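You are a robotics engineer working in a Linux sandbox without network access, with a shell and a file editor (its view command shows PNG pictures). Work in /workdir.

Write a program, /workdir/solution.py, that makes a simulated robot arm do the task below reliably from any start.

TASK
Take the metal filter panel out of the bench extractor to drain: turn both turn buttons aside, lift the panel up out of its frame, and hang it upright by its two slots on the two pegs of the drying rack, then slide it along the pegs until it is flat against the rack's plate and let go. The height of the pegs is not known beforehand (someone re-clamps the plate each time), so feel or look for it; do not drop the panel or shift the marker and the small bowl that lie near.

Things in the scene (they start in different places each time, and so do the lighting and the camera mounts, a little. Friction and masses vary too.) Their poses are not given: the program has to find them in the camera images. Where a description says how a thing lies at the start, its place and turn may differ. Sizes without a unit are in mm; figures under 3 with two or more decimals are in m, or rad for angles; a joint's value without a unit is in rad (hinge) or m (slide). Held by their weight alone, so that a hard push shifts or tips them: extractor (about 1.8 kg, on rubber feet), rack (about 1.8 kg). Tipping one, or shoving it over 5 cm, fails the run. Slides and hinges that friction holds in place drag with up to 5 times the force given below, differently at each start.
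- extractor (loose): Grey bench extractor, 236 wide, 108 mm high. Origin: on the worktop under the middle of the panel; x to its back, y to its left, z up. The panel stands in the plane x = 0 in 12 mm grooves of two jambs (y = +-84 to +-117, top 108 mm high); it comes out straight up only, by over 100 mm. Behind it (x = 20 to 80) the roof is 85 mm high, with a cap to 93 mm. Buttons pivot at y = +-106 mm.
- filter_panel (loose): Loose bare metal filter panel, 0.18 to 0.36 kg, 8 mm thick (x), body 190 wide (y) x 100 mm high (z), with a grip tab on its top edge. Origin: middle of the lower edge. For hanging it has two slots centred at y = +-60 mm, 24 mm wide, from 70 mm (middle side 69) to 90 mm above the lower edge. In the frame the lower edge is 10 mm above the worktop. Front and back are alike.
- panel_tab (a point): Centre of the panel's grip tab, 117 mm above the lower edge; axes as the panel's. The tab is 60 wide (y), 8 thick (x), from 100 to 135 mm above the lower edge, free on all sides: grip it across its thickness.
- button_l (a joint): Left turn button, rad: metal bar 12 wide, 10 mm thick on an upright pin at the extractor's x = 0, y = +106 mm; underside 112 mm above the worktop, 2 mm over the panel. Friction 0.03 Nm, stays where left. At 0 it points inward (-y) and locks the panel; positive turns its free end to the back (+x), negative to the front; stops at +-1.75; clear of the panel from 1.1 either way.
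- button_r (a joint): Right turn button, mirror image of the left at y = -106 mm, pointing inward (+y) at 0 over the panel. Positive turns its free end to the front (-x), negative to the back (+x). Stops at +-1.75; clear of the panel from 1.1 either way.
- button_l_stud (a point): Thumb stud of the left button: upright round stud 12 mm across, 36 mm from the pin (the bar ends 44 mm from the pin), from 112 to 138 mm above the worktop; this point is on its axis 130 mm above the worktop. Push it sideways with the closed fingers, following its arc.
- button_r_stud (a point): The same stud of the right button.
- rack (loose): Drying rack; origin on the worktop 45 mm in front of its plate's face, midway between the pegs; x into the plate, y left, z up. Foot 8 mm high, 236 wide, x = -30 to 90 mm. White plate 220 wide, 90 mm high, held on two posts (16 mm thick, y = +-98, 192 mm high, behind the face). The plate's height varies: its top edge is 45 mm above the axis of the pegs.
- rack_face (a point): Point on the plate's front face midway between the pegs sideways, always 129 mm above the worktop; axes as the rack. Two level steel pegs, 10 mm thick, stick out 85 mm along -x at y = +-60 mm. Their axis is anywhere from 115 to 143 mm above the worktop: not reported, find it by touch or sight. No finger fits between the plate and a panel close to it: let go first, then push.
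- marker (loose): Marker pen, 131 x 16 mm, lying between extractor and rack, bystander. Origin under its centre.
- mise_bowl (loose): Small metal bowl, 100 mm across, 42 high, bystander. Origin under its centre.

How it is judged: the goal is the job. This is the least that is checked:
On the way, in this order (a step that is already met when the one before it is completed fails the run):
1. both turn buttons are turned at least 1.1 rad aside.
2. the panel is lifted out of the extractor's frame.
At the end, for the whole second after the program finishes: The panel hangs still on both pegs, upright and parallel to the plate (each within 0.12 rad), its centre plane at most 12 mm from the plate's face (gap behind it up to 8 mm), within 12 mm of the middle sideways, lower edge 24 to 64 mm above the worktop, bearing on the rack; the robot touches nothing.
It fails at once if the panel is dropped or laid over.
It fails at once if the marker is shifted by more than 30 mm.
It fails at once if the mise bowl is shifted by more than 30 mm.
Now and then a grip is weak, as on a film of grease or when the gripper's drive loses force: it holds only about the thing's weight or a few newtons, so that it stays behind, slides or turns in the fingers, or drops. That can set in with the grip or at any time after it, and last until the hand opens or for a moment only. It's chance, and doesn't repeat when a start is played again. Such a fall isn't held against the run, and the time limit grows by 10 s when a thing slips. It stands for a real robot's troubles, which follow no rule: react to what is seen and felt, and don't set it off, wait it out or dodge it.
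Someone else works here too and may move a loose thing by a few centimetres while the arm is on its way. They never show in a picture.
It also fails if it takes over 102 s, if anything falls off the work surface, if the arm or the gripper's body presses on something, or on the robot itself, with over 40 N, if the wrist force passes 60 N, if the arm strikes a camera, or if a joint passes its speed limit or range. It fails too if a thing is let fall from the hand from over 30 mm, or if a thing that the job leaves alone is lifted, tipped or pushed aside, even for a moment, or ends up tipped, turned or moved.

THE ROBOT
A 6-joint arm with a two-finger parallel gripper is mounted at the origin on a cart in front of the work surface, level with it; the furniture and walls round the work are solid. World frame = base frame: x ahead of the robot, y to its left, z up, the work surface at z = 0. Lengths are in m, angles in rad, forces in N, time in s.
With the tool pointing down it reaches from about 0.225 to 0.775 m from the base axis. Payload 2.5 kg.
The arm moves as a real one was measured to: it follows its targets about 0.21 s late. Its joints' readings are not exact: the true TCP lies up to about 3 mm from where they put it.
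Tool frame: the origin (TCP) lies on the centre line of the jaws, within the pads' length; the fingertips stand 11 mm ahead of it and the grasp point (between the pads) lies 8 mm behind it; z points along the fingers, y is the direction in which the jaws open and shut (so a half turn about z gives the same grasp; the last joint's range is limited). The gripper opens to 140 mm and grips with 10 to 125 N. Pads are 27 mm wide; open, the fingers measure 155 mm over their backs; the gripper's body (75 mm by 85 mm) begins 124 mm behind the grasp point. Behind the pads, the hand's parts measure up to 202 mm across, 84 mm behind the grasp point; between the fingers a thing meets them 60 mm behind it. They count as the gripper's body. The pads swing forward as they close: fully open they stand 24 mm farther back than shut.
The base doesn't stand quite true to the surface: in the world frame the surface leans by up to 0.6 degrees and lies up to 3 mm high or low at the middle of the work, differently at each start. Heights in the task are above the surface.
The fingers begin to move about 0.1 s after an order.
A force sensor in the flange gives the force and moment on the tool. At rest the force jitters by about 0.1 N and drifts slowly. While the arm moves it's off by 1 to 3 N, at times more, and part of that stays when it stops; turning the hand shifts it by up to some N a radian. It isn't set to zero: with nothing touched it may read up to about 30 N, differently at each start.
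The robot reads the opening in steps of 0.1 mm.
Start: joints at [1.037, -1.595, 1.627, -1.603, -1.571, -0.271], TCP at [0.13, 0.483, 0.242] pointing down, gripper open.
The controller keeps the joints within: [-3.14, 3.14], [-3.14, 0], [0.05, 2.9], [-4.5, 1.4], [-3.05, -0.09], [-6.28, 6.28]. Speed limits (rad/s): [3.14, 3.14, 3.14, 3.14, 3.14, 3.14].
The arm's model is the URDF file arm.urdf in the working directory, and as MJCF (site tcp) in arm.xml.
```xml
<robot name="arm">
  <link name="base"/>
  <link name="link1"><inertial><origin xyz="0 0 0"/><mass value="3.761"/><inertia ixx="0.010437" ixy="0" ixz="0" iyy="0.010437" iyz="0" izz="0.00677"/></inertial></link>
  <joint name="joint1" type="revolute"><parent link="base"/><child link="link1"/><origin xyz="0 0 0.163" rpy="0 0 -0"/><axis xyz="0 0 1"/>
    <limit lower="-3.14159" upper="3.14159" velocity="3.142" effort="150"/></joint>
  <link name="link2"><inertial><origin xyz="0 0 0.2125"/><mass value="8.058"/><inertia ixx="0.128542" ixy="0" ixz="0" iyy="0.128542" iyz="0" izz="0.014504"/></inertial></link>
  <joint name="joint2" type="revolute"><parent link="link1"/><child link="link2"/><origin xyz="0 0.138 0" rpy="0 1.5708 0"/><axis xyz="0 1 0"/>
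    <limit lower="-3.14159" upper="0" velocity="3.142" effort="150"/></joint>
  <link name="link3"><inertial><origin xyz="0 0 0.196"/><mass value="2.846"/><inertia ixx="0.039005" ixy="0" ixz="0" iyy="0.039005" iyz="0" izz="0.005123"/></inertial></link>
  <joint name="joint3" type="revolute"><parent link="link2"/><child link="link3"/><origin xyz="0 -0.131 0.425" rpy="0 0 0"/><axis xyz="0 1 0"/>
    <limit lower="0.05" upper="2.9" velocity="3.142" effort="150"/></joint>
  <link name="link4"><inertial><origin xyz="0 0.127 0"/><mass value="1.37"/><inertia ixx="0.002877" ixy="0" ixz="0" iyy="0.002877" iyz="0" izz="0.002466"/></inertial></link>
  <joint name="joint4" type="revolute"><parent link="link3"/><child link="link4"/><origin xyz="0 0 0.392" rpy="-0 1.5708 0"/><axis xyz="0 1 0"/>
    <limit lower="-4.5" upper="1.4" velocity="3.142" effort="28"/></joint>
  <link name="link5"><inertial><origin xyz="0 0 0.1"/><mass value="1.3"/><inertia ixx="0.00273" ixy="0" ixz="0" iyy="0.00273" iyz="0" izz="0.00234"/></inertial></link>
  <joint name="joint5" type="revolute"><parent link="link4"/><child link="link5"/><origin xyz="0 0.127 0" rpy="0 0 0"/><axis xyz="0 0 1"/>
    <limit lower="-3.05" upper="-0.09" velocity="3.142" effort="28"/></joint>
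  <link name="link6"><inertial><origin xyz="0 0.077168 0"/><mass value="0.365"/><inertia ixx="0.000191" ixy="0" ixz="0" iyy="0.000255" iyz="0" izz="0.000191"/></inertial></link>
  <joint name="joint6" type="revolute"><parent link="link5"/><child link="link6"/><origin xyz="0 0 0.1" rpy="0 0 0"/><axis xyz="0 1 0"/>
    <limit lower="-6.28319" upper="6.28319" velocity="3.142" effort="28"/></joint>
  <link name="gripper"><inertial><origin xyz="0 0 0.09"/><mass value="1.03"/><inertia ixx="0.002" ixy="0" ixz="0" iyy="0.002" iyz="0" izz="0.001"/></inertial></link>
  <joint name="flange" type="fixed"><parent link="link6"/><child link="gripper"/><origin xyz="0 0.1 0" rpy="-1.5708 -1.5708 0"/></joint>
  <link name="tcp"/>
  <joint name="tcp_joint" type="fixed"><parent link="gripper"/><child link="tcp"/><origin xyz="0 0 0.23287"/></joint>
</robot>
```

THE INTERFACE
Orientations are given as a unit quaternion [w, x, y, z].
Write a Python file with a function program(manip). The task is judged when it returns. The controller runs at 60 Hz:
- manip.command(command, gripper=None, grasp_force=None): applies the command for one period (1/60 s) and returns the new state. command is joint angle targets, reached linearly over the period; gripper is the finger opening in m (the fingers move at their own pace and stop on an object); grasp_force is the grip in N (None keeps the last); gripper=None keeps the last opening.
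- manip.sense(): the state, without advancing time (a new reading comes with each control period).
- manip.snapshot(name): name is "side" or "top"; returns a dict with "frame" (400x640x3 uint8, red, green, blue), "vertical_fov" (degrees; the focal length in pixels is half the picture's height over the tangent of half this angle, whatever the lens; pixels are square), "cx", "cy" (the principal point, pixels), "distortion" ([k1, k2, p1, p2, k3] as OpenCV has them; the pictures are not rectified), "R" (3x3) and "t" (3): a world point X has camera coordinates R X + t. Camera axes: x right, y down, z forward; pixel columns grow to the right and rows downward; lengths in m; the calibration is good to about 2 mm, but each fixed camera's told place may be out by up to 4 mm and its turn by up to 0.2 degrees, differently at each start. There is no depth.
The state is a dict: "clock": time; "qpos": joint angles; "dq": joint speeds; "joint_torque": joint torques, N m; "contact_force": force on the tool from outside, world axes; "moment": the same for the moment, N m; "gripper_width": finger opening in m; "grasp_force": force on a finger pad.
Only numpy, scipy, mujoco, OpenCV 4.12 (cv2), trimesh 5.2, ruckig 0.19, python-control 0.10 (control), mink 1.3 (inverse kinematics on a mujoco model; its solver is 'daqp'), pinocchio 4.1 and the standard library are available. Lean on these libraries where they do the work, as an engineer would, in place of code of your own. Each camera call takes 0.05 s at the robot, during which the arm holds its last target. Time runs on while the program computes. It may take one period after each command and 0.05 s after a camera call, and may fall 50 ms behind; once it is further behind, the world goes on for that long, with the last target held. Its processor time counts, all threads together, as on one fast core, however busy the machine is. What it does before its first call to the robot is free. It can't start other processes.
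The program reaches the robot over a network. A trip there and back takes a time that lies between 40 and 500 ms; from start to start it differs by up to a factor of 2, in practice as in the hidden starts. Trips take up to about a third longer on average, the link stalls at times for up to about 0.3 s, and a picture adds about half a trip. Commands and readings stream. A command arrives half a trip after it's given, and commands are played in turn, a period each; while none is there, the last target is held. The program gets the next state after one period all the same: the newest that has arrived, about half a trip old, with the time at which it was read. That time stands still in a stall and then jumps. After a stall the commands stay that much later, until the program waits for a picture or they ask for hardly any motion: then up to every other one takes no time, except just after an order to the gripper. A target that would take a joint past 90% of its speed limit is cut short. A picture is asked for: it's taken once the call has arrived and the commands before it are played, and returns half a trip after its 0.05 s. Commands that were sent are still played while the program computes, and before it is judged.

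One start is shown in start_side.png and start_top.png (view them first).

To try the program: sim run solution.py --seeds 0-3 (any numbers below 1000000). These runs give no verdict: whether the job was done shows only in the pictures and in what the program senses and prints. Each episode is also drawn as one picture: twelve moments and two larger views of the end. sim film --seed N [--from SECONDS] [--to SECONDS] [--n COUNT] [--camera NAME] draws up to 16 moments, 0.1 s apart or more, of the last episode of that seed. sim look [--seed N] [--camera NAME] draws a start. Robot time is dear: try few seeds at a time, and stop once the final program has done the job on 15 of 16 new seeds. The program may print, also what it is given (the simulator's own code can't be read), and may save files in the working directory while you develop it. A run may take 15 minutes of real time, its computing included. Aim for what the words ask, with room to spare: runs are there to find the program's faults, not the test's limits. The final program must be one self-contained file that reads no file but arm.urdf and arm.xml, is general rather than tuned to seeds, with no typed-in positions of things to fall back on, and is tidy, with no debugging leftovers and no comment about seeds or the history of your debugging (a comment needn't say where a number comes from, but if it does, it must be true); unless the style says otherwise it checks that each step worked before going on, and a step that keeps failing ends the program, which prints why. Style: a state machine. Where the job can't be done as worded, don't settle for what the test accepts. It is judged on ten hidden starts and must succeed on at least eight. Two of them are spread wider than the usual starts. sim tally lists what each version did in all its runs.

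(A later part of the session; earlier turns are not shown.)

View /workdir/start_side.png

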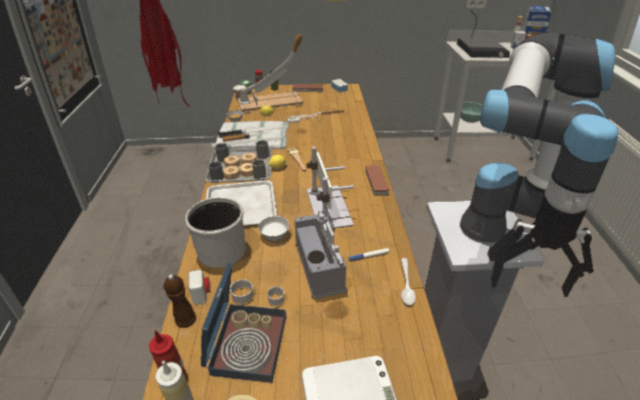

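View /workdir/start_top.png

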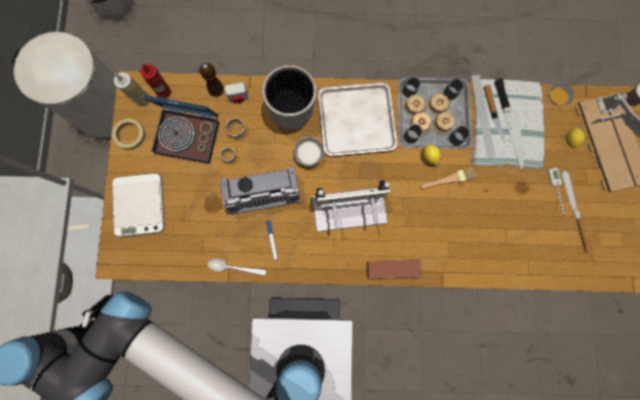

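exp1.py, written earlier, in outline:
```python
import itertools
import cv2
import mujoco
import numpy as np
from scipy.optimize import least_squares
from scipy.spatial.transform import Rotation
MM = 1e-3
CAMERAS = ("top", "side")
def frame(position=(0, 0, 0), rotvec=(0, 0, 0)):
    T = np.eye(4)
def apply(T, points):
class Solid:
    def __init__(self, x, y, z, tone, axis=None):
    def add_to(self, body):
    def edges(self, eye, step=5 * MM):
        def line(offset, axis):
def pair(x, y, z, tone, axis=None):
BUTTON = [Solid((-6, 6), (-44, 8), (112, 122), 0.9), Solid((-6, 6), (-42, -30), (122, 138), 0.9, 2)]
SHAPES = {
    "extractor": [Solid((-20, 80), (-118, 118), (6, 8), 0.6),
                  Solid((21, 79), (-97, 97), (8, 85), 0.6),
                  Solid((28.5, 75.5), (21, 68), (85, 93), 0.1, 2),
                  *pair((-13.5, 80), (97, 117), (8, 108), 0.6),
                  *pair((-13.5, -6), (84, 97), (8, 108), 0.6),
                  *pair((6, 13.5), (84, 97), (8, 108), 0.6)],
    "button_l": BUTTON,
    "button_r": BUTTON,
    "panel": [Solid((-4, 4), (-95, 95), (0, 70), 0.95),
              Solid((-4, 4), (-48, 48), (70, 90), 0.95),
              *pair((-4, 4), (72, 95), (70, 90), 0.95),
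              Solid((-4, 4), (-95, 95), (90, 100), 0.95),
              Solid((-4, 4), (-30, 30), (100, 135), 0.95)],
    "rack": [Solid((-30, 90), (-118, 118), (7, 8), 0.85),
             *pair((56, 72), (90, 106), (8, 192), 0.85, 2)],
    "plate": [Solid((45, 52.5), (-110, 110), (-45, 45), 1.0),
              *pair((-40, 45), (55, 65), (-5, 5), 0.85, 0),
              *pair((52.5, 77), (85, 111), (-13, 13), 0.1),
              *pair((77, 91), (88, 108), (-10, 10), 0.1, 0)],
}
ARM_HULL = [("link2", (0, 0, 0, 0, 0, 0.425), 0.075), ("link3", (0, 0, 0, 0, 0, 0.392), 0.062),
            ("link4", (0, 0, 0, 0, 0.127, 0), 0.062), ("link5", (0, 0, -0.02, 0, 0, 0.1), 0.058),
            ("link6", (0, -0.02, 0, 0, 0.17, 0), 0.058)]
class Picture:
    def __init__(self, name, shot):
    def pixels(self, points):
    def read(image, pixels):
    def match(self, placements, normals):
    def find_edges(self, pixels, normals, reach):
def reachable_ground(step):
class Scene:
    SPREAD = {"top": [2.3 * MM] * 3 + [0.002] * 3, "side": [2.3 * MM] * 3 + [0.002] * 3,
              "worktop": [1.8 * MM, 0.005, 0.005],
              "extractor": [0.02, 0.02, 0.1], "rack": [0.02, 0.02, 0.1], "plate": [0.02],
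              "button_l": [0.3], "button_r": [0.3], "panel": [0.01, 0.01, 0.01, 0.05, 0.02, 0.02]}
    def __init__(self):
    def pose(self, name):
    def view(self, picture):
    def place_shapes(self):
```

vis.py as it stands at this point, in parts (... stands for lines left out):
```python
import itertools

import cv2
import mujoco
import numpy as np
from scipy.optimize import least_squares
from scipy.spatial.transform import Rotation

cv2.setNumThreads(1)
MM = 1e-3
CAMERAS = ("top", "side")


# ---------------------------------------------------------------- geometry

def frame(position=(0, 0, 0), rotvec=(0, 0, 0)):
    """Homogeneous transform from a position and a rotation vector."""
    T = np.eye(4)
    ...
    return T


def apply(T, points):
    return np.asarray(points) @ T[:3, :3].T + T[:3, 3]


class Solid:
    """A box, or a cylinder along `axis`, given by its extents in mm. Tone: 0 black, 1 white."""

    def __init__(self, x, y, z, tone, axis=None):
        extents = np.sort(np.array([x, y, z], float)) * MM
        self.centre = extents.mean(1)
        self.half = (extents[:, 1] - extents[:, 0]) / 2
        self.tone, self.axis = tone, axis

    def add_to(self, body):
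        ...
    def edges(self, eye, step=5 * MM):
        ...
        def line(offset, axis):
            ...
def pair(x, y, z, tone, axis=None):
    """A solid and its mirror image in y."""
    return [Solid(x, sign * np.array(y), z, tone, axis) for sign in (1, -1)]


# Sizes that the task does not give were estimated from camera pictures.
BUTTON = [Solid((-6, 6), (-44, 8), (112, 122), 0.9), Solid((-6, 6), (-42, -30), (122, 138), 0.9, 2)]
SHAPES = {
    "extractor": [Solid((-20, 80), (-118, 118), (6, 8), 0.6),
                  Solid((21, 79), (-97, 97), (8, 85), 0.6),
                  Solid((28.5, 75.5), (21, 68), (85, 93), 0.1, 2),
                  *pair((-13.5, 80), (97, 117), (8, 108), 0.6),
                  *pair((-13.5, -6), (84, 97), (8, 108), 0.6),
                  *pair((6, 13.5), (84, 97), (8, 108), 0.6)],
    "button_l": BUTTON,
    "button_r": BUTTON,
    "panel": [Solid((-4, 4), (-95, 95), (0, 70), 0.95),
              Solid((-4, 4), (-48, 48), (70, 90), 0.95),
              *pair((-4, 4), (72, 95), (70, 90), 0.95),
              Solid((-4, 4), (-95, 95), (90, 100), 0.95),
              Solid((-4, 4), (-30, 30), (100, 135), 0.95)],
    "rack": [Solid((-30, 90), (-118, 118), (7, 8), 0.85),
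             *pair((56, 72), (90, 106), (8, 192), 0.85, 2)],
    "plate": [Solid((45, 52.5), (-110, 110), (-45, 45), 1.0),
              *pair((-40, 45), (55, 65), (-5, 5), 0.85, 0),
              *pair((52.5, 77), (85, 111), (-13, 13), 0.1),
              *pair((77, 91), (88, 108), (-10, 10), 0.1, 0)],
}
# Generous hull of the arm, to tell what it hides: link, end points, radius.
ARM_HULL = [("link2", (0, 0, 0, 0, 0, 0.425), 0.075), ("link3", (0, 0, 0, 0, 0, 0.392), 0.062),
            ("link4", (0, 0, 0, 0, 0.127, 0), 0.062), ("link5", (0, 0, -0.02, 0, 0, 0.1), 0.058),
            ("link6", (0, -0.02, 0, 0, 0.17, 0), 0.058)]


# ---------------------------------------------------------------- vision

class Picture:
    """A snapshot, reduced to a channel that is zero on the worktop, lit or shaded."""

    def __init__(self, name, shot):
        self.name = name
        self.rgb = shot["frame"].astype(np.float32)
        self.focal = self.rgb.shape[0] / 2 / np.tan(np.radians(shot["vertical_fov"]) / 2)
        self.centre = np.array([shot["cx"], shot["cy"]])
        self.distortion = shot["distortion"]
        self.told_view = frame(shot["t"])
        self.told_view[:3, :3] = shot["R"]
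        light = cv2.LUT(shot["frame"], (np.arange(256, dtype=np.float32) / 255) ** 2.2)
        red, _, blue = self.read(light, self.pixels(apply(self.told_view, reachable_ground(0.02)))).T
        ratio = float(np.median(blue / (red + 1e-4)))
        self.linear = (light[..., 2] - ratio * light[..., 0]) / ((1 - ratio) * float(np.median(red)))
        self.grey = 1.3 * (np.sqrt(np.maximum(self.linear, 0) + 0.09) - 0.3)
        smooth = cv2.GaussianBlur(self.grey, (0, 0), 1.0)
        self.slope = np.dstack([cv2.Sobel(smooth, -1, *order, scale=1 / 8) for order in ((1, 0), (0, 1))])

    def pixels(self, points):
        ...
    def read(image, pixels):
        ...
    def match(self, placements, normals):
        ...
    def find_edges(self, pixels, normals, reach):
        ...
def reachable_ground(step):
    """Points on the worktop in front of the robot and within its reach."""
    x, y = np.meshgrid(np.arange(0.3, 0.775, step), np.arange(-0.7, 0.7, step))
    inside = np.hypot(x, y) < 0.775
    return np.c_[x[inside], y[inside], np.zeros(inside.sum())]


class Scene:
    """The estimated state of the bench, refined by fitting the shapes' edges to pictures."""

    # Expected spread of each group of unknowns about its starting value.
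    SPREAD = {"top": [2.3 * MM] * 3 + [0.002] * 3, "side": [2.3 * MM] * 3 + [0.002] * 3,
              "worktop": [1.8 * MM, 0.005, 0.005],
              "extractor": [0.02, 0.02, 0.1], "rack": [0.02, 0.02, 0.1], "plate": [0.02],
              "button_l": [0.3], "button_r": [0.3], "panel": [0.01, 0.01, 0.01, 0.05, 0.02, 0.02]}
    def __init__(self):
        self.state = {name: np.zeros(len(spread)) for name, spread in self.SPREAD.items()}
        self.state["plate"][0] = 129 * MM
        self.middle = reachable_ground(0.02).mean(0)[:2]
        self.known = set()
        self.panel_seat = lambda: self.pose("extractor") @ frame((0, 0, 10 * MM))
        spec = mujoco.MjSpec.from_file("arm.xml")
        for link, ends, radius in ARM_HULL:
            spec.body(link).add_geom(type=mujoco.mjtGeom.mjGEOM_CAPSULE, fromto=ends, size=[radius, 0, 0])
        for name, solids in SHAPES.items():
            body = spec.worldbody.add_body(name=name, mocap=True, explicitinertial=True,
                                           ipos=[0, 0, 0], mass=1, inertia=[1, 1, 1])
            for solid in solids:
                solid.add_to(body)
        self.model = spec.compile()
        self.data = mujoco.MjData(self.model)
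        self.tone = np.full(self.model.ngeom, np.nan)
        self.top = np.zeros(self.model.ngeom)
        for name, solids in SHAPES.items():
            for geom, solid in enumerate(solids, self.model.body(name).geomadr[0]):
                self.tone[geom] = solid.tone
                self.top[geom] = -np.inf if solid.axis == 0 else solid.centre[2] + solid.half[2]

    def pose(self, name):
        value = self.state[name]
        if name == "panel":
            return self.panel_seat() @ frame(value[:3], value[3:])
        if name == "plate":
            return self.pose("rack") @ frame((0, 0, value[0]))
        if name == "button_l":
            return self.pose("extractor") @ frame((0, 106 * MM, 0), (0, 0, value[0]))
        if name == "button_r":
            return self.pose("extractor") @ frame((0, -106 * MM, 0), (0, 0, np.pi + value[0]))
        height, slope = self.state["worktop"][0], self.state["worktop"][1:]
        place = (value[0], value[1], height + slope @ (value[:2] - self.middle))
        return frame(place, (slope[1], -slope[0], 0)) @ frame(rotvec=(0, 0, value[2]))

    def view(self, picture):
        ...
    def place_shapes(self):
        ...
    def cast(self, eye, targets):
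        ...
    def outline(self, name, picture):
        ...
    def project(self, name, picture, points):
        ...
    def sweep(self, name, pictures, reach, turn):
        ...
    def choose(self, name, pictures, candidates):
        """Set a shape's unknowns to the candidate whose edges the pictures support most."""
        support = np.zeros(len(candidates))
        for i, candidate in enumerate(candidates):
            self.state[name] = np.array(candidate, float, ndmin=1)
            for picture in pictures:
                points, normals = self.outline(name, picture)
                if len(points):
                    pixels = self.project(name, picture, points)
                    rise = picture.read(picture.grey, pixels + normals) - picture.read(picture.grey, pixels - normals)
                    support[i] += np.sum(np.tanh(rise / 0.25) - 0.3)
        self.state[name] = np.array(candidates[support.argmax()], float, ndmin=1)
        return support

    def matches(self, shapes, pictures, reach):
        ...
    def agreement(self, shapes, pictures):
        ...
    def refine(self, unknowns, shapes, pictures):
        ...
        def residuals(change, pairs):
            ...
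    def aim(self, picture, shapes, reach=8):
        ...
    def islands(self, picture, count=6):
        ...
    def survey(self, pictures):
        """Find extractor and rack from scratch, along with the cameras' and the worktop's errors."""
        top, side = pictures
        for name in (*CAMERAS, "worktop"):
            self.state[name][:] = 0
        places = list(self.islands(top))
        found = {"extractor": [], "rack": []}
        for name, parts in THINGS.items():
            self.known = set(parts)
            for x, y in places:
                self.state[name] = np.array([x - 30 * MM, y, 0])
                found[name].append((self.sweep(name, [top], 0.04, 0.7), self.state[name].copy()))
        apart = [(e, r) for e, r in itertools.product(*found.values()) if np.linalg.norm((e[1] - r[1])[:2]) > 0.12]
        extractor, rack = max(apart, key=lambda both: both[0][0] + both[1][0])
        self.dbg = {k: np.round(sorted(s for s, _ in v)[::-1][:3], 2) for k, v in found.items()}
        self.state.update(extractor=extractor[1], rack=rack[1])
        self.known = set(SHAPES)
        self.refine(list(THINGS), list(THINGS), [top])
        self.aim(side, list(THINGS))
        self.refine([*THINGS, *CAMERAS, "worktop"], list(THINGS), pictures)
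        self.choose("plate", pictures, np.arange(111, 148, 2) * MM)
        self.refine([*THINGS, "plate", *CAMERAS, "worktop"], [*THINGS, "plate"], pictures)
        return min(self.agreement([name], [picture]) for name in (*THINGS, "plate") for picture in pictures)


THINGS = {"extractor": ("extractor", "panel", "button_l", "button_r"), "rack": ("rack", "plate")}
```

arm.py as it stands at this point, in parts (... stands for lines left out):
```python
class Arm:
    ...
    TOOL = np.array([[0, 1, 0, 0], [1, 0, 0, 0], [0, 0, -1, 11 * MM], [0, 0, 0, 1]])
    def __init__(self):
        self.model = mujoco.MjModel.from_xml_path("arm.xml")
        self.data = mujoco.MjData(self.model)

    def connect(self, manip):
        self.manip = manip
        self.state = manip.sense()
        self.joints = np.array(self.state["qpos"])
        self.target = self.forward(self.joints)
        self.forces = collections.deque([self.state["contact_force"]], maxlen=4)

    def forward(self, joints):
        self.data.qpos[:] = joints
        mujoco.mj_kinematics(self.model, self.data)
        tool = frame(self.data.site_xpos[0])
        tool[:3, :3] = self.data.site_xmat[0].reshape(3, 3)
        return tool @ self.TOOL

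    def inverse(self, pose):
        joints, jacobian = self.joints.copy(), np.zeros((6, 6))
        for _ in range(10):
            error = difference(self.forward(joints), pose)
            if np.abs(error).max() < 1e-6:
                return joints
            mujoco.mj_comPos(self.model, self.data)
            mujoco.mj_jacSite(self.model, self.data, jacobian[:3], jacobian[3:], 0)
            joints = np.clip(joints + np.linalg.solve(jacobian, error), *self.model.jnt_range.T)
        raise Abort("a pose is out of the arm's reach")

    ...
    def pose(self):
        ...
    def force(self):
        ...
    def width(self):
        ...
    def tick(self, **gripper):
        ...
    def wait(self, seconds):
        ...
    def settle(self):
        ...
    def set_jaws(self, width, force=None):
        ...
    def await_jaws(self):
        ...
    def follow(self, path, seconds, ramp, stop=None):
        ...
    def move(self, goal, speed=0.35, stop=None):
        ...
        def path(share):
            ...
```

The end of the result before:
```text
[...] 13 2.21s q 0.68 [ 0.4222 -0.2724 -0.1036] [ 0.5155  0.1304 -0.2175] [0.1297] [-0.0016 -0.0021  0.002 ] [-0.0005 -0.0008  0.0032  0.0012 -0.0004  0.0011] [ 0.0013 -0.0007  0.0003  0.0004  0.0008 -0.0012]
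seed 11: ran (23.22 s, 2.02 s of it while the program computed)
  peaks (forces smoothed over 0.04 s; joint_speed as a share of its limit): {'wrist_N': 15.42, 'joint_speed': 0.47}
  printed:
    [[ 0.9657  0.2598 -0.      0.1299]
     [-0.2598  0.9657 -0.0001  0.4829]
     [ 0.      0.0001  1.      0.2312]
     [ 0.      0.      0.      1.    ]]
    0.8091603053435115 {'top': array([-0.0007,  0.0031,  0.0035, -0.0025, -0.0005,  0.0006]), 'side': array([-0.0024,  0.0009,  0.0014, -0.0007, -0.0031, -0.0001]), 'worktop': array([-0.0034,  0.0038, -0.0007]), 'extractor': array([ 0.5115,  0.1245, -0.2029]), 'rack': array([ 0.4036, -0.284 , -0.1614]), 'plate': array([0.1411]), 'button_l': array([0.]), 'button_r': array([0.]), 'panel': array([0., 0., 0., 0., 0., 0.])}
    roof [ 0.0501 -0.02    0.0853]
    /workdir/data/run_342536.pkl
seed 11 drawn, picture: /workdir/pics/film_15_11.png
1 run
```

```bash
cd /workdir; cat > t2.py <<'E'
from exp1 import *
np.set_printoptions(precision=2,suppress=True,linewidth=200)
d=pickle.load(open('data/run_342536.pkl','rb')); sc=Scene(); sc.state=d['extra']; a=Arm(); E=np.linalg.inv(sc.pose('extractor'))
L=d['log'];k=d['marks'][0];f0=L[k][1]['contact_force']
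pk=k+np.argmax([l[1]['contact_force'][2] for l in L[k:]])
for i in list(range(k,pk-40,30))+list(range(pk-40,pk+30,3)):
    q,s=L[i]; print(i,'%.2f'%s['clock'],(E@a.forward(q))[2:3,3]*1e3,(E@a.forward(s['qpos']))[2:3,3]*1e3,s['contact_force']-f0,round(s['gripper_width'],4))
for i in range(0,k,25):
    q,s=L[i]; print(i,'%.2f'%s['clock'],(a.forward(q)-a.forward(s['qpos']))[:3,3]*1e3,s['contact_force']-f0,s['moment'],round(s['gripper_width'],4),round(s['grasp_force']))
ims={'top':[],'side':[]}
for n,sh,s,_ in d['shots'][2:]:
    p=Picture(n,sh); H=a.forward(s['qpos']); pr=lambda P:p.pixels(apply(sc.view(p)@H,np.array(P)*MM))
    w=55;z=3.6
    c=pr([[0,0,70]])[0].astype(int)-w
    im=cv2.resize(sh['frame'][c[1]:c[1]+2*w,c[0]:c[0]+2*w,::-1],None,fx=z,fy=z,interpolation=cv2.INTER_CUBIC)
    im=(255*(im/255)**.7).astype(np.uint8)
    h=s['gripper_width']*500+7.5; b=24 if h>50 else 0
    for u in pr([(x,y,zz+b) for x in(-h,h) for y in(-13.5,13.5) for zz in(0,20,40,60)]): cv2.circle(im,tuple(((u-c+.5)*z).astype(int).tolist()),1,(0,255,0),-1)
    ims[n].append(im)
cv2.imwrite('a.png',np.vstack([np.hstack(v) for v in ims.values()]))
E
python3 t2.py
```

View /workdir/a.png

```text
770 16.93 [97.] [97.03] [0. 0. 0.] 0.0
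800 17.43 [95.24] [96.34] [ 0.04 -0.14 -0.17] 0.0
830 17.92 [93.24] [94.42] [0.45 0.05 0.03] 0.0
860 18.43 [91.24] [92.38] [ 0.58 -0.13 -0.43] 0.0
890 18.92 [89.24] [90.4] [0.75 0.29 0.25] 0.0
920 19.42 [87.24] [88.4] [ 0.51  0.48 -0.05] 0.0
942 19.78 [85.77] [86.93] [ 0.62 -0.28 -0.03] 0.0
945 19.83 [85.57] [86.77] [ 0.43 -0.14 -0.13] 0.0
948 19.88 [85.37] [86.56] [ 0.37 -0.33 -0.2 ] 0.0
951 19.93 [85.17] [86.34] [ 0.49 -0.19 -0.04] 0.0
954 19.99 [84.97] [86.12] [ 0.76 -0.14 -0.26] 0.0
957 20.03 [84.77] [85.95] [ 0.59 -0.49 -0.3 ] 0.0
960 20.09 [84.57] [85.7] [ 0.51 -0.56 -0.1 ] 0.0
963 20.13 [84.37] [85.52] [ 0.97 -0.29 -0.28] 0.0
966 20.18 [84.17] [85.35] [-0.01 -0.19  2.24] 0.0
969 20.24 [83.97] [85.31] [-1.46 -0.29  5.29] 0.0
972 20.29 [83.95] [85.24] [-2.69 -0.18  8.05] 0.0
975 20.33 [84.6] [85.18] [-3.57 -0.32  9.75] 0.0
978 20.38 [86.6] [85.16] [-4.68 -0.45 12.48] 0.0
981 20.44 [90.1] [85.15] [-5.74 -0.32 14.44] 0.0
984 20.48 [94.75] [85.14] [-5.46 -0.14 13.58] 0.0
987 20.53 [99.74] [85.28] [-2.46 -0.26  5.59] 0.0
990 20.59 [104.74] [85.87] [ 0.56 -0.09 -1.3 ] 0.0
993 20.63 [109.74] [87.16] [ 0.81 -0.89 -1.56] 0.0
996 20.68 [114.74] [89.78] [ 0.2   0.19 -1.32] 0.0
999 20.74 [119.74] [93.8] [ 0.64  0.13 -1.99] 0.0
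1002 20.78 [124.74] [97.13] [-0.21 -0.16 -1.31] 0.0
1005 20.83 [129.74] [101.43] [ 0.19 -0.52 -0.52] 0.0
1008 20.89 [134.74] [106.82] [-0.34 -0.81 -1.41] 0.0
1011 20.93 [139.74] [110.76] [-0.38  0.52 -0.37] 0.0
0 2.33 [-0.02  0.04  0.04] [ 0.25 -0.03 -0.59] [-0.07 -0.02  0.07] 0.14 0
25 2.74 [ 42.59 -50.97  -0.71] [-0.9   0.99 -0.94] [0.09 0.1  0.08] 0.0802 0
50 3.16 [ 63.39 -78.47  -1.51] [-0.08  0.67  0.37] [-0.05 -0.02  0.06] 0.0 0
75 3.58 [ 62.16 -77.74  -1.3 ] [-0.24 -0.8   1.21] [-0.06 -0.02  0.07] 0.0 0
100 4.00 [ 25.44 -32.91  -0.54] [2.38 0.05 0.09] [-0.18 -0.13  0.06] 0.0 0
125 4.41 [ 0.78 -1.03  0.01] [ 0.62 -0.27 -0.19] [-0.08 -0.04  0.07] 0.0 0
150 5.17 [  0.03  -0.02 -35.44] [0.37 0.54 0.81] [-0.07 -0.03  0.07] 0.0 0
175 5.59 [ -1.18  -0.09 -52.04] [-0.88 -1.02 -0.56] [-0.06 -0.04  0.06] 0.0 0
200 6.01 [-0.03 -0.   -1.82] [ 0.67  0.1  -0.38] [-0.06 -0.01  0.08] 0.0 0
225 6.78 [-0.01  0.02 -0.01] [0.2  0.52 0.23] [-0.05 -0.02  0.07] 0.0 0
250 7.20 [0.01 0.01 0.01] [ 1.15 -0.2   0.08] [-0.06 -0.04  0.05] 0.0 0
275 7.61 [-0.   -0.    0.01] [ 1.06  1.26 -0.88] [-0.03 -0.04 -0.02] 0.0 0
300 8.03 [-0.01 -0.   -0.01] [ 2.93  1.53 -0.17] [-0.02 -0.06 -0.06] 0.0 0
325 8.45 [-0.    0.   -0.01] [ 3.11  1.97 -0.07] [-0.01 -0.05 -0.07] 0.0 0
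350 9.21 [ 0.   -0.    4.37] [ 3.45  1.58 -0.08] [-0.01 -0.06 -0.08] 0.0182 0
375 9.62 [-0.08  0.   18.8 ] [ 2.5   1.85 -1.25] [-0.04 -0.05 -0.05] 0.1223 0
400 10.04 [-0.15  0.01 19.62] [ 1.93  0.98 -0.03] [-0.06 -0.04 -0.  ] 0.14 0
425 10.47 [-0.13 -0.01  4.89] [ 1.71  1.25 -0.83] [-0.07 -0.03  0.05] 0.14 0
450 10.88 [-0.03  0.    0.11] [ 0.48 -0.2  -0.59] [-0.07 -0.02  0.07] 0.14 0
475 11.29 [ 0.   -0.   -0.01] [ 0.58 -0.46 -0.7 ] [-0.06 -0.04  0.05] 0.14 0
500 11.71 [-0.01 -0.   -0.02] [ 0.67 -0.43 -0.58] [-0.07 -0.03  0.06] 0.14 0
525 12.48 [54.13 21.38 -1.81] [-1.45 -0.86 -0.28] [-0.12  0.12  0.08] 0.0864 0
550 12.89 [46.2  19.08 -3.04] [ 0.99 -0.29  1.01] [-0.03 -0.15  0.07] 0.0 0
575 13.31 [ 1.53  0.64 -0.04] [ 0.48 -0.04 -0.27] [-0.06 -0.06  0.07] 0.0 0
600 13.73 [ 0.02  0.03 -0.  ] [ 0.17 -0.2  -0.39] [-0.07 -0.03  0.06] 0.0 0
625 14.14 [-0.   -0.01  0.01] [-0.02  0.01 -0.42] [-0.06 -0.03  0.07] 0.0 0
650 14.93 [ -0.74 -51.02   1.01] [0.99 1.64 0.43] [ 0.1  -0.01  0.07] 0.0 0
675 15.33 [ -0.96 -22.77   0.24] [ 0.85 -0.19 -1.78] [-0.24 -0.03  0.08] 0.0 0
700 15.75 [ -0.1   -0.55 -26.13] [ 0.11 -1.    1.06] [-0.06 -0.02  0.06] 0.0 0
725 16.17 [ -0.09  -0.01 -23.08] [ 0.86 -0.04  0.13] [-0.05 -0.02  0.06] 0.0 0
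750 16.59 [ 0.02  0.01 -0.89] [ 0.28 -0.1  -0.4 ] [-0.07 -0.03  0.07] 0.0 0
```

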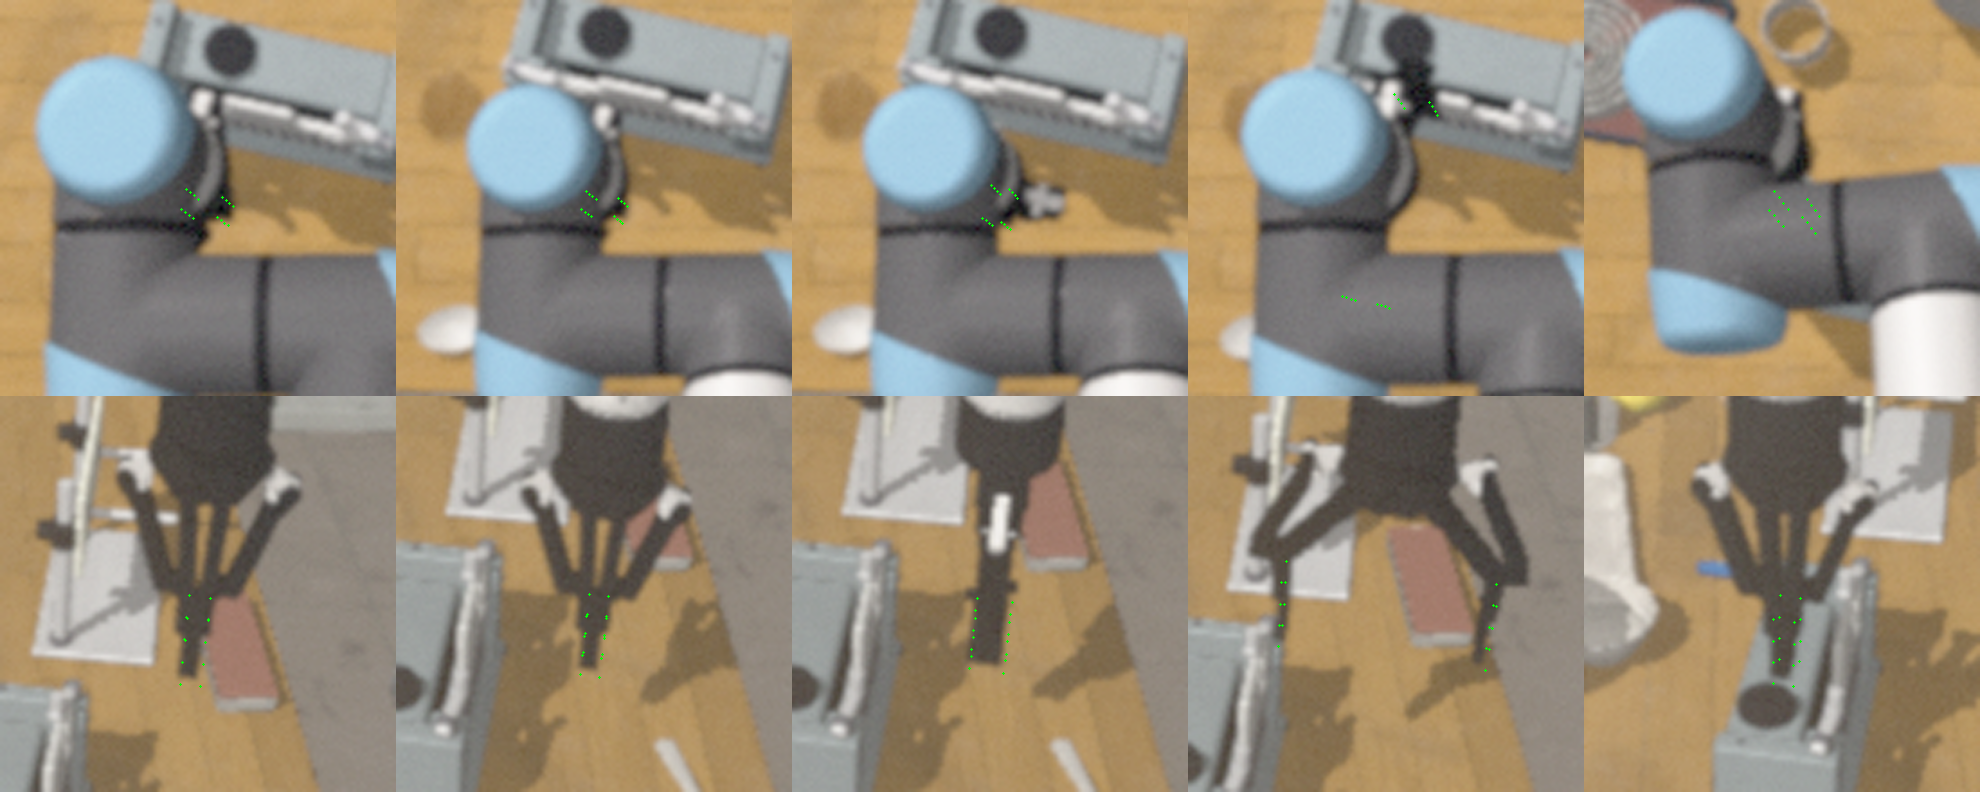

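```bash
cd /workdir; cat > task.py <<'E'


# ---------------------------------------------------------------- the job

class Job:
    """State machine: every state acts, checks the outcome and returns the next state."""

    TRIES = {"thread": 7, "offer": 8, "grip": 6, "lift": 6, "turn_buttons": 4, "check_buttons": 6}
    TRAVEL, HOVER = 230, 165    # fingertip heights that clear the rack and the extractor, mm
    GRIP = 97                   # fingertips above the panel's lower edge, mm
    SLOT, HUNG = 80, 85         # peg axis above the lower edge, mid-slot and when hanging, mm
    OFFERED, RELEASED, HOME = -62, 15, 41   # the panel's centre plane along the rack's x, mm
    SEARCH = [(0, 0), (0, 6), (0, -6), (0, 12), (8, 0), (-8, 0), (0, 18)]   # (y, z) tried on the pegs, mm

    def __init__(self, manip):
        self.scene, self.arm = Scene(), Arm()
        self.arm.connect(manip)
        self.manip = manip
        self.visits = collections.Counter()
        self.locked = list(FRONT)
        self.misses = 0

    def run(self):
        state = self.survey
        while state:
            name = state.__name__
            self.visits[name] += 1
            if self.visits[name] > self.TRIES.get(name, 3):
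                raise Abort(f"step '{name}' keeps failing")
            self.say(name)
            state = state()

    # -- helpers

    def say(self, text):
        print(f"{self.arm.state['clock']:5.1f} s  {text}")

    def at(self, name, x, y, z, yaw=0.0):
        """A pose given in mm in a shape's axes."""
        return self.scene.pose(name) @ frame(np.array([x, y, z]) * MM, (0, 0, yaw))

    def holding_at(self, panel_pose):
        """The hand pose that puts the held panel at the given pose."""
        return panel_pose @ np.linalg.inv(self.scene.pose("panel")) @ self.scene.pose("fingers")

    def rise(self, height, speed=0.3):
        """Go straight up until the fingertips are `height` mm high."""
        climb = height * MM - self.arm.target[2, 3]
        if climb > 5 * MM:
            self.arm.move(frame((0, 0, climb)) @ self.arm.target, speed)

    def stand_back(self, name):
        """Take the hand towards the base, out of both cameras' view of a thing."""
        goal = self.at(name, -150, 0, self.TRAVEL)
        goal[0, 3] = max(goal[0, 3], NEAREST)
        self.rise(self.TRAVEL)
        self.arm.move(goal)

    def pushed(self, limit):
        """A test for a change of more than `limit` newtons from the force felt now."""
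        rest = self.arm.force
        return lambda: np.linalg.norm(self.arm.force - rest) > limit

    def empty(self):
        return self.arm.width < 4 * MM

    def look(self, cameras=CAMERAS, plain=False):
        self.arm.settle()
        self.scene.show_robot(self.arm.state["qpos"], self.arm.pose)
        return [Picture(name, self.manip.snapshot(name), plain) for name in cameras]

    def moved(self, name, pictures):
        """Bring a thing's pose up to date; returns whether it has been moved."""
        shift = self.scene.track(name, pictures)
        if shift is None:
            shift = self.scene.track(name, self.look())
        if shift is None:
            raise Abort(f"lost sight of the {name}")
        if shift:
            self.say(f"the {name} has moved by {shift / MM:.0f} mm")
        return shift > 0

    def approach(self, name, goal):
        """Go to goal(), following the thing it refers to until that is seen to have stayed put."""
        for _ in range(4):
            self.arm.move(goal())
            pictures = self.look(["side"])
            if not self.moved(name, pictures):
                return pictures
        raise Abort(f"the {name} keeps moving")

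    def let_go(self, seat, x, z):
        """Open the fingers and leave upwards; the panel is expected at (x, 0, z) mm on `seat`."""
        self.arm.settle()
        self.arm.set_jaws(22 * MM)
        self.arm.await_jaws()
        self.scene.seat_panel(seat, frame((x * MM, 0, z * MM)))
        self.rise(self.TRAVEL, 0.15)

    def slip(self, pictures):
        """Measure how the panel sits in the hand; returns how far it has slid since last seen."""
        slid = self.scene.track_panel(pictures)
        if slid:
            self.say(f"the panel has slid {slid / MM:.0f} mm in the fingers")
        return slid

    # -- states

    def survey(self):
        if self.scene.survey(self.look()) < 0.5:
            self.say("extractor and rack not recognised")
            return self.survey
        self.say(f"pegs seen {self.scene.state['plate'][0] / MM:.0f} mm above the worktop")
        return self.calibrate

    def calibrate(self):
        """Tie the arm to the cameras: look at the fingers, then touch the extractor's roof."""
        arm, scene = self.arm, self.scene
        arm.set_jaws(0, 40)
        self.rise(self.TRAVEL)
        arm.swing(self.at("extractor", -80, 0, self.TRAVEL))
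        self.moved("extractor", self.look())
        arm.move(self.at("extractor", -80, 30 * (self.visits["calibrate"] - 1), self.HOVER))
        pictures, shown = self.look(["side"], plain=True), (arm.state["qpos"], arm.pose)
        self.approach("extractor", lambda: self.at("extractor", 50, -20, self.HOVER))
        roof = None
        if arm.move(self.at("extractor", 50, -20, 94), 0.1, self.pushed(8)):
            roof = arm.probe(self.at("extractor", 50, -20, 75), 3)
        self.rise(self.HOVER)
        if roof is None:
            self.say("the roof was not felt where expected")
            return self.calibrate
        scene.show_robot(*shown)
        error = scene.find_fingers(pictures, self.at("extractor", 50, -20, 85)[2, 3] - roof[2, 3])
        if error is None:
            self.say("the fingers were not recognised")
            return self.calibrate
        arm.correct(error)
        self.say(f"hand corrected by {np.round(error / MM, 1)} mm")
        return self.turn_buttons

    def turn_buttons(self):
        """Sweep each stud round to the front with the back of the closed fingers."""
        arm = self.arm
        arm.set_jaws(0, 40)
        for name in self.locked:
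            front = FRONT[name]

            def behind_stud(angle, height):
                pivot = self.at("extractor", 0, -106 * front, height, front * angle)
                return pivot @ frame((13.5 * MM, 36 * MM * front, 0))

            self.approach("extractor", lambda: behind_stud(-0.7, self.HOVER))
            if arm.move(behind_stud(-0.7, 127), 0.08, self.pushed(8)):
                if arm.follow(lambda share: behind_stud(-0.7 + 2.2 * share, 127), 2.0, 0.3, self.pushed(15)):
                    arm.move(arm.target @ frame((4 * MM, 0, 0)), 0.03)
            self.rise(self.HOVER)
        return self.check_buttons

    def check_buttons(self):
        self.stand_back("extractor")
        pictures = self.look()
        self.moved("extractor", pictures)
        self.moved("rack", pictures)
        angles = {name: self.scene.find_button(name, pictures) for name in FRONT}
        self.say("buttons at " + " and ".join(f"{angle:.2f}" for angle in angles.values()) + " rad")
        self.locked = [name for name, angle in angles.items() if abs(angle) < 1.25]
        return self.turn_buttons if self.locked else self.grip

    def grip(self):
        arm = self.arm
        arm.set_jaws(30 * MM)
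        self.approach("extractor", lambda: self.at("panel", 0, 0, 160))
        if not arm.move(self.at("panel", 0, 0, self.GRIP), 0.08, self.pushed(8)):
            self.say("the fingers met something on the way to the tab")
            return self.find_panel
        arm.settle()
        arm.set_jaws(0, 80)
        arm.await_jaws()
        if abs(arm.width - 8 * MM) > 3 * MM:
            self.say("the tab is not between the fingers")
            self.let_go("extractor", 0, 10)
            return self.find_panel
        self.scene.seat_panel("fingers", frame((0, 0, -self.GRIP * MM)))
        return self.lift

    def lift(self):
        """Draw the panel up, checking that it follows the hand while the grooves still hold it."""
        arm, start, jammed = self.arm, self.arm.target, self.pushed(14)
        free = arm.move(start @ frame((0, 0, 8 * MM)), 0.02, jammed)
        free = free and arm.move(start @ frame((0, 0, 70 * MM)), 0.12, jammed)
        slid = self.slip(self.look(["side"]))
        if self.empty():
            return self.find_panel
        if slid or not free:
            self.say("putting the panel back")
            arm.move(start @ frame((0, 0, slid)), 0.05, self.pushed(10))
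            self.let_go("extractor", 0, 10)
            return self.find_panel
        arm.move(start @ frame((0, 0, 200 * MM)), 0.2, self.empty)
        return self.find_panel if self.empty() else self.carry

    def carry(self):
        self.arm.move(self.holding_at(self.at("rack", self.OFFERED, 0, 210)), stop=self.empty)
        self.moved("rack", self.look(["side"]))
        return self.find_panel if self.empty() else self.offer

    def offer(self):
        """Hold the slots in front of the pegs' tips and see that neither has shifted."""
        y, z = self.SEARCH[self.misses]
        self.arm.move(self.holding_at(self.at("plate", self.OFFERED, y, z - self.SLOT)), 0.25, self.empty)
        pictures = self.look(["side"])
        if self.empty():
            return self.find_panel
        changes = self.moved("rack", pictures), self.slip(pictures)
        return self.offer if any(changes) else self.thread

    def thread(self):
        """Pass the slots over the pegs and on towards the plate."""
        arm, (y, z), blocked = self.arm, self.SEARCH[self.misses], self.pushed(4)
        for x, speed in ((-49, 0.05), (-36, 0.015), (self.RELEASED, 0.06)):
            if not arm.move(self.holding_at(self.at("plate", x, y, z - self.SLOT)), speed,
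                            lambda: blocked() or self.empty()):
                break
        else:
            return self.hang
        if self.empty():
            return self.find_panel
        arm.move(self.holding_at(self.at("plate", self.OFFERED, y, z - self.SLOT)), 0.06)
        self.misses += 1
        self.say("the panel met the pegs")
        if self.misses == len(self.SEARCH):
            raise Abort("the slots do not go onto the pegs")
        return self.offer

    def hang(self):
        """Lower the panel until the pegs bear it, and let go."""
        start = self.arm.target
        borne = self.arm.probe(frame((0, 0, -13 * MM)) @ start, 2)
        if self.empty():
            return self.find_panel
        if borne is not None:
            self.say(f"pegs felt after {(start[2, 3] - borne[2, 3]) / MM:.1f} mm")
        self.let_go("plate", self.RELEASED, -self.HUNG)
        return self.find_panel

    def find_panel(self):
        """With the hand empty, see where the panel is and carry on from there."""
        scene = self.scene
        if scene.seat[0] == "fingers":
            self.say("the panel has slipped out of the fingers")
        self.stand_back("extractor" if scene.seat[0] == "extractor" else "rack")
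        pictures = self.look()
        scene.known.discard("panel")
        for name in THINGS:
            self.moved(name, pictures)
        seat = scene.find_panel(pictures)
        if seat == "extractor":
            return self.check_buttons
        if seat == "plate":
            return self.push_home
        raise Abort("the panel is neither in the extractor nor on the pegs")

    def push_home(self):
        """Slide the hanging panel to the plate with the edges of both fingers, level with the pegs."""
        arm = self.arm
        hanging = (np.linalg.inv(self.scene.pose("plate")) @ self.scene.pose("panel"))[0, 3] / MM

        def pushing(x, height=-3):
            return self.at("plate", x - 17.5, 0, height, np.pi / 2)

        arm.set_jaws(36 * MM)
        self.approach("rack", lambda: pushing(hanging - 12, 70))
        if not arm.move(pushing(hanging - 12), 0.1, self.pushed(8)):
            self.say("the fingers met something in front of the panel")
            return self.find_panel
        arm.settle()
        arm.move(pushing(self.HOME - 5), 0.02, self.pushed(7))
        contact = arm.probe(pushing(self.HOME + 5), 2.5)
        if contact is not None:
            self.say(f"plate felt {(np.linalg.inv(pushing(self.HOME)) @ contact)[1, 3] / MM:.1f} mm early")
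        arm.move(pushing(self.HOME - 15), 0.04)
        return self.inspect

    def inspect(self):
        self.stand_back("rack")
        pictures = self.look()
        self.moved("rack", pictures)
        if self.scene.find_panel(pictures) != "plate":
            return self.find_panel
        gap = self.HOME - (np.linalg.inv(self.scene.pose("plate")) @ self.scene.pose("panel"))[0, 3] / MM
        self.say(f"the panel hangs {gap:.1f} mm from the plate")
        return self.push_home if gap > 4 else None


def program(manip):
    try:
        Job(manip).run()
        print("Done: the panel hangs on both pegs, flat against the plate.")
    except Abort as reason:
        print(f"Stopped: {reason}.")
E
python3 - <<'E'
v=open('vis.py').read(); a=open('arm.py').read(); t=open('task.py').read()
def rep(s,o,n):
    assert o in s,o
    return s.replace(o,n)
v='''"""Take the filter panel out of the bench extractor and hang it on the drying rack.

Scene fits box-and-cylinder models to the edges in the camera pictures, Arm makes
guarded Cartesian moves, and Job is the state machine that does the work.
"""
import collections
'''+v
v=rep(v,"import numpy as np\n","import numpy as np\nimport ruckig\n")
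v=v[:v.index('\n\nTHINGS =')]
v=rep(v,'CAMERAS = ("top", "side")\n','''PERIOD = 1 / 60
NEAREST = 0.27      # how close to the base the hand is sent, m
CAMERAS = ("top", "side")
THINGS = {"extractor": ("extractor",), "rack": ("rack", "plate")}
FRONT = {"button_l": -1, "button_r": 1}     # the sense in which each button turns to the front


class Abort(Exception):
    """The job cannot go on; the message says why."""
''')
v=rep(v,'class Solid:','''def difference(start, goal):
    """Shift and rotation vector, in world axes, from one pose to another."""
    return np.r_[goal[:3, 3] - start[:3, 3], Rotation.from_matrix(goal[:3, :3] @ start[:3, :3].T).as_rotvec()]


class Solid:''')
v=rep(v,"self.known = set(parts)",'self.known = {*parts, "panel"} if name == "extractor" else set(parts)')
v=rep(v,v[v.index("        self.dbg"):v.index("        self.state.update(extractor")],"")
v=rep(v,'''0.1, 0)],
}''','''0.1, 0)],
    "fingers": [Solid((-7.5, 7.5), (-13.5, 13.5), (0, 38), -1),
                Solid((-13, 13), (-13.5, 13.5), (38, 62), -1),
                Solid((-55, 55), (-20, 20), (62, 100), np.nan),
                Solid((-75, 75), (-20, 20), (100, 185), np.nan),
                Solid((-48, 48), (-42, 42), (135, 245), np.nan)],
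}''')
v=rep(v,'''given by its extents in mm. Tone: 0 black, 1 white."""''','''given by its extents in mm.

    Its tone is its brightness relative to the worktop; NaN marks a hull that only hides things.
    """''')
v=rep(v,'''lit or shaded."""

    def __init__(self, name, shot):''','''lit or shaded.

    A `plain` picture keeps the red channel instead, in which the black fingers stand out.
    """

    def __init__(self, name, shot, plain=False):''')
v=rep(v,"        self.grey = 1.3","        if plain:\n            self.linear = light[..., 0] / float(np.median(red))\n        self.grey = 1.3")
v=rep(v,'''        self.rgb = shot["frame"].astype(np.float32)
        self.focal = self.rgb.shape[0]''','''        self.focal = len(shot["frame"])''')
v=rep(v,'''"panel": [0.01, 0.01, 0.01, 0.05, 0.02, 0.02]}''','''"fingers": [0.01, 0.01, 1e-5],
              "panel": [0.005, 0.002, 0.01, 0.05, 0.02, 0.02]}''')
v=rep(v,'self.panel_seat = lambda: self.pose("extractor") @ frame((0, 0, 10 * MM))','self.hand = frame()\n        self.seat = ("extractor", frame((0, 0, 10 * MM)))')
v=rep(v,'''    def pose(self, name):''','''    def show_robot(self, joints, hand):
        self.data.qpos[:], self.hand = joints, hand

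    def seat_panel(self, holder, offset):
        self.seat, self.state["panel"] = (holder, offset), np.zeros(6)

    def pose(self, name):''')
v=rep(v,'''            return self.panel_seat() @ frame(value[:3], value[3:])
''','''            return self.pose(self.seat[0]) @ self.seat[1] @ frame(TAB + value[:3], value[3:]) @ frame(-TAB)
        if name == "fingers":
            return frame(value) @ self.hand
''')
v=rep(v,"# Generous hull","TAB = np.array([0, 0, 117]) * MM\nSLOTS = np.array([[0, 60, 80], [0, -60, 80]]) * MM\n# Generous hull")
v=rep(v,"        return support\n","        return support.max()\n")
v+='''
    def track(self, name, pictures):
        """Follow a thing; returns how far its ends have moved (0 if not measurably), None if it is lost."""
        before, ends = self.state[name].copy(), [(0, 0.1, 0), (0, -0.1, 0)]
        were = apply(self.pose(name), ends)
        for turn in (0, 0.4):
            self.state[name] = before.copy()
            self.sweep(name, pictures, 0.07, turn)
            agreement = self.refine([name], THINGS[name], pictures)
            shift = np.linalg.norm(apply(self.pose(name), ends) - were, axis=1).max()
            print("   DBG track", name, round(agreement, 2), np.round((self.state[name] - before) * 1e3, 1))
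            if agreement > 0.55 and shift < 2.5 * MM:
                self.state[name] = before
                return 0
        if agreement > 0.55:
            return shift
        self.state[name] = before
        return None

    def find_fingers(self, pictures, height_error):
        """How far the fingers are from where the joints put them, given the error in height."""
        steps = np.arange(-12, 13, 2) * MM
        self.choose("fingers", pictures, [(x, y, height_error) for x in steps for y in steps[::2]])
        agreement = self.refine(["fingers"], ["fingers"], pictures)
        print("   DBG fingers", agreement)
        error, self.state["fingers"] = self.state["fingers"], np.zeros(3)
        return error if agreement > 0.6 else None

    def find_button(self, name, pictures):
        self.choose(name, pictures, np.linspace(-1.75, 1.75, 51))
        return self.state[name][0]

    def track_panel(self, pictures):
        """Follow the held panel; returns how far its slots have moved in the hand (0 if not measurably)."""
        before, were = self.state["panel"].copy(), apply(self.pose("panel"), SLOTS)
        self.choose("panel", pictures, [before - (0, 0, drop * MM, 0, 0, 0) for drop in range(0, 39, 3)])
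        ag = self.refine(["panel"], ["panel"], pictures)
        print("   DBG panel", round(ag, 2), np.round(self.state["panel"] * 1e3, 1))
        shift = np.abs((apply(self.pose("panel"), SLOTS) - were)[:, 2]).max()
        if shift > 4 * MM:
            return shift
        self.state["panel"] = before
        return 0

    def find_panel(self, pictures):
        """Look for the panel in the extractor and along the pegs; returns which holds it, if either."""
        self.known.add("panel")
        found = []
        for holder, height, places in (("extractor", 10, [0]), ("plate", -85, np.arange(-38, 43, 2))):
            self.seat_panel(holder, frame((0, 0, height * MM)))
            support = self.choose("panel", pictures, [(x * MM, 0, 0, 0, 0, 0) for x in places])
            agreement = self.refine(["panel"], ["panel"], pictures)
            print("   DBG find", holder, round(support, 1), round(agreement, 2), np.round(self.state["panel"] * 1e3, 1))
            found.append((agreement, self.seat, self.state["panel"] * (holder == "plate")))
        agreement, self.seat, self.state["panel"] = max(found, key=lambda option: option[0])
        return self.seat[0] if agreement > 0.5 else None
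'''
a=rep(a,"        self.data = mujoco.MjData(self.model)\n","        self.data = mujoco.MjData(self.model)\n        self.offset = np.zeros(3)\n")
a=rep(a,"frame(self.data.site_xpos[0])","frame(self.data.site_xpos[0] + self.offset)")
a=rep(a,"    def forward(",'''    def correct(self, error):
        """Take into account that the hand is `error` away from where the joints put it."""
        self.offset = self.offset + error
        self.target = self.forward(self.joints)

    def forward(''')
a+='''
    def swing(self, goal):
        """Move round the base rather than past it, by interpolating the joints."""
        start, end = self.joints, self.inverse(goal)
        self.follow(lambda share: self.forward(start + share * (end - start)), np.abs(end - start).max() / 1.2, 0.4)

    def probe(self, goal, limit):
        """Creep towards `goal` until resisted by `limit` newtons; stays at and returns the contact pose."""
        self.settle()
        rest, way = self.force, difference(self.target, goal)[:3]
        way /= np.linalg.norm(way)
        if self.move(goal, 4 * MM, lambda: (rest - self.force) @ way > limit):
            return None
        contact = self.pose
        self.move(contact, 0.02)
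        return contact
'''
a=rep(a,"for _ in range(10):","for _ in range(30):")
a=rep(a,"joints = np.clip(joints + np.linalg.solve(jacobian, error), *self.model.jnt_range.T)","step = np.linalg.solve(jacobian, error)\n            joints = np.clip(joints + step / max(1, np.abs(step).max() / 0.2), *self.model.jnt_range.T)")
open('solution.py','w').write(v+a+t)
E
cat > mk.sh <<'E'
cat solution.py rec.py > dev.py; cat >> dev.py <<'F'
def program(m):
    m=Rec(m); j=Job(m)
    import copy
    say=j.say
    def s(t): m.marks.append((len(m.log),t)); say(t)
    j.say=s; looks=[]; look=j.look
    def l(*a,**k):
        n=len(m.shots); r=look(*a,**k); sc=j.scene
        looks.append(copy.deepcopy((n,len(m.shots),m.marks[-1][1],sc.state,sc.seat,sc.hand,sc.data.qpos.copy()))); return r
    j.look=l
    try: j.run(); print('DONE')
    except Abort as e: print('ABORT',e)
    finally: m.save(dict(looks=looks,offset=j.arm.offset))
F
sim run dev.py --seeds $1 > o.txt; awk '/^seed [0-9]+:/{s=$2+0} /run_[0-9]+.pkl/{system("mv "$1" data/r"s".pkl")}' o.txt; cat o.txt >> all.txt
E
sh mk.sh 0-1; cat o.txt
```

```text
seed 0: ran (69.38 s, 4.0 s of it while the program computed)
  peaks (forces smoothed over 0.04 s; joint_speed as a share of its limit): {'wrist_N': 18.31, 'joint_speed': 0.56}
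  printed:
      0.0 s  survey
      0.0 s  pegs seen 122 mm above the worktop
      0.0 s  calibrate
       DBG track extractor 0.9 [-0.1  0.1  0.9]
       DBG track extractor 0.88 [ 0.  -0.4  2.9]
       DBG fingers 1.0
     11.4 s  hand corrected by [ 1.6 -6.4 -5.8] mm
     11.4 s  turn_buttons
       DBG track extractor 0.93 [-0.1 -0.1  0. ]
       DBG track extractor 0.9 [-0.1 -0.2  1.6]
     21.3 s  check_buttons
       DBG track extractor 0.89 [ 0.  -0.7  3.5]
       DBG track rack 0.91 [-0.   0.  -0.2]
     23.9 s  buttons at -0.77 and 1.40 rad
     23.9 s  turn_buttons
       DBG track extractor 0.89 [-0.1 -1.   4.7]
     30.1 s  check_buttons
       DBG track extractor 0.88 [ 0.  -0.7  4. ]
       DBG track rack 0.91 [-0.   0.   0.3]
     33.0 s  buttons at -1.40 and 1.40 rad
     33.0 s  grip
       DBG track extractor 0.86 [-0.4 -1.   1.8]
     37.7 s  lift
       DBG panel 0.91 [ 0.  -0.1  1.3  6.6 -0.5  0.5]
     40.8 s  carry
       DBG track rack 0.9 [ 0.   0.6 -1.2]
     42.9 s  offer
       DBG track rack 0.9 [ 0.1  0.4 -0.9]
       DBG panel 0.88 [ 0.7 -0.2  3.7 12.6  8.2  5. ]
     44.9 s  the panel has slid 4 mm in the fingers
     44.9 s  offer
       DBG track rack 0.89 [ 0.1  0.4 -0.8]
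       DBG panel 0.92 [ 0.8 -0.4  4.   8.7 10.1  2.8]
     46.0 s  thread
     48.9 s  hang
     50.7 s  pegs felt after 3.2 mm
     52.8 s  find_panel
       DBG track extractor 0.89 [-0.  -0.8  4.4]
       DBG track rack 0.89 [-0.  -0.1  0.6]
       DBG find extractor -31.3 0.29 [-1.8  0.3  6.4 -0.2 -9.6  4.3]
       DBG find plate 69.9 0.73 [ 13.9  -2.9  -2.8 -19.2  26.9  -9.9]
     54.2 s  push_home
       DBG track rack 0.9 [ 0.1  0.7 -1.5]
     63.5 s  plate felt -0.3 mm early
     64.1 s  inspect
       DBG track rack 0.85 [0.7 0.1 1.9]
       DBG find extractor -31.4 0.28 [ -1.7   0.3   6.   -3.9 -10.4   5.2]
       DBG find plate 57.1 0.74 [ 41.7  -1.9  -2.2 -34.8  36.5 -15.2]
     67.1 s  the panel hangs 3.6 mm from the plate
    DONE
    /workdir/data/run_172378.pkl
seed 1: ran (62.11 s, 3.88 s of it while the program computed)
  peaks (forces smoothed over 0.04 s; joint_speed as a share of its limit): {'wrist_N': 16.17, 'joint_speed': 0.51}
  printed:
      0.0 s  survey
      0.0 s  pegs seen 131 mm above the worktop
      0.0 s  calibrate
       DBG track extractor 0.89 [-0.1  0.  -4. ]
       DBG track extractor 0.91 [-0.1  0.5 -3.1]
       DBG fingers 1.0
     13.4 s  hand corrected by [-1.4 -6.5 -2.7] mm
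     13.4 s  turn_buttons
       DBG track extractor 0.92 [-0.1  0.9 -2.5]
       DBG track extractor 0.91 [-0.2  0.4 -5.6]
     24.5 s  check_buttons
       DBG track extractor 0.84 [-0.1  0.2 -2. ]
       DBG track rack 0.92 [ 0.  -0.   0.2]
     27.2 s  buttons at -1.54 and 1.47 rad
     27.2 s  grip
       DBG track extractor 0.93 [-0.   0.5 -3.4]
     31.9 s  lift
       DBG panel 0.79 [ 1.4 -0.2 -0.7 15.7 16.4 -9.8]
     35.0 s  carry
       DBG track rack 0.94 [ 0.  -0.1  0.7]
     37.5 s  offer
       DBG track rack 0.94 [ 0.  -0.   1.6]
       DBG panel 0.95 [ 3.1 -0.5 -2.1 -8.   6.7  1.7]
     39.3 s  thread
     42.2 s  hang
     45.2 s  pegs felt after 7.7 mm
     47.1 s  find_panel
       DBG track extractor 0.85 [ 0.2  0.4 -1.7]
       DBG track rack 0.91 [0.  0.2 0.2]
       DBG find extractor -45.3 0.33 [ -5.5  -0.2  -0.5 -13.3  -3.3 -28.2]
       DBG find plate 38.1 0.67 [18.2  2.4 -1.6  4.5 -8.1  1.1]
     48.5 s  push_home
       DBG track rack 0.92 [0.1 0.3 0.6]
     56.4 s  plate felt 3.1 mm early
     56.9 s  inspect
       DBG track rack 0.86 [0.7 0.2 1. ]
       DBG find extractor -45.5 0.32 [ -5.9  -0.2   1.1  -4.8  -4.2 -26.9]
       DBG find plate 43.8 0.7 [41.8  1.8 -0.9 16.5 -7.8 -1.7]
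     59.8 s  the panel hangs -1.7 mm from the plate
    DONE
    /workdir/data/run_249031.pkl
seed 0 drawn, picture: /workdir/pics/film_17_0.png
seed 1 drawn, picture: /workdir/pics/film_17_1.png
2 run
```

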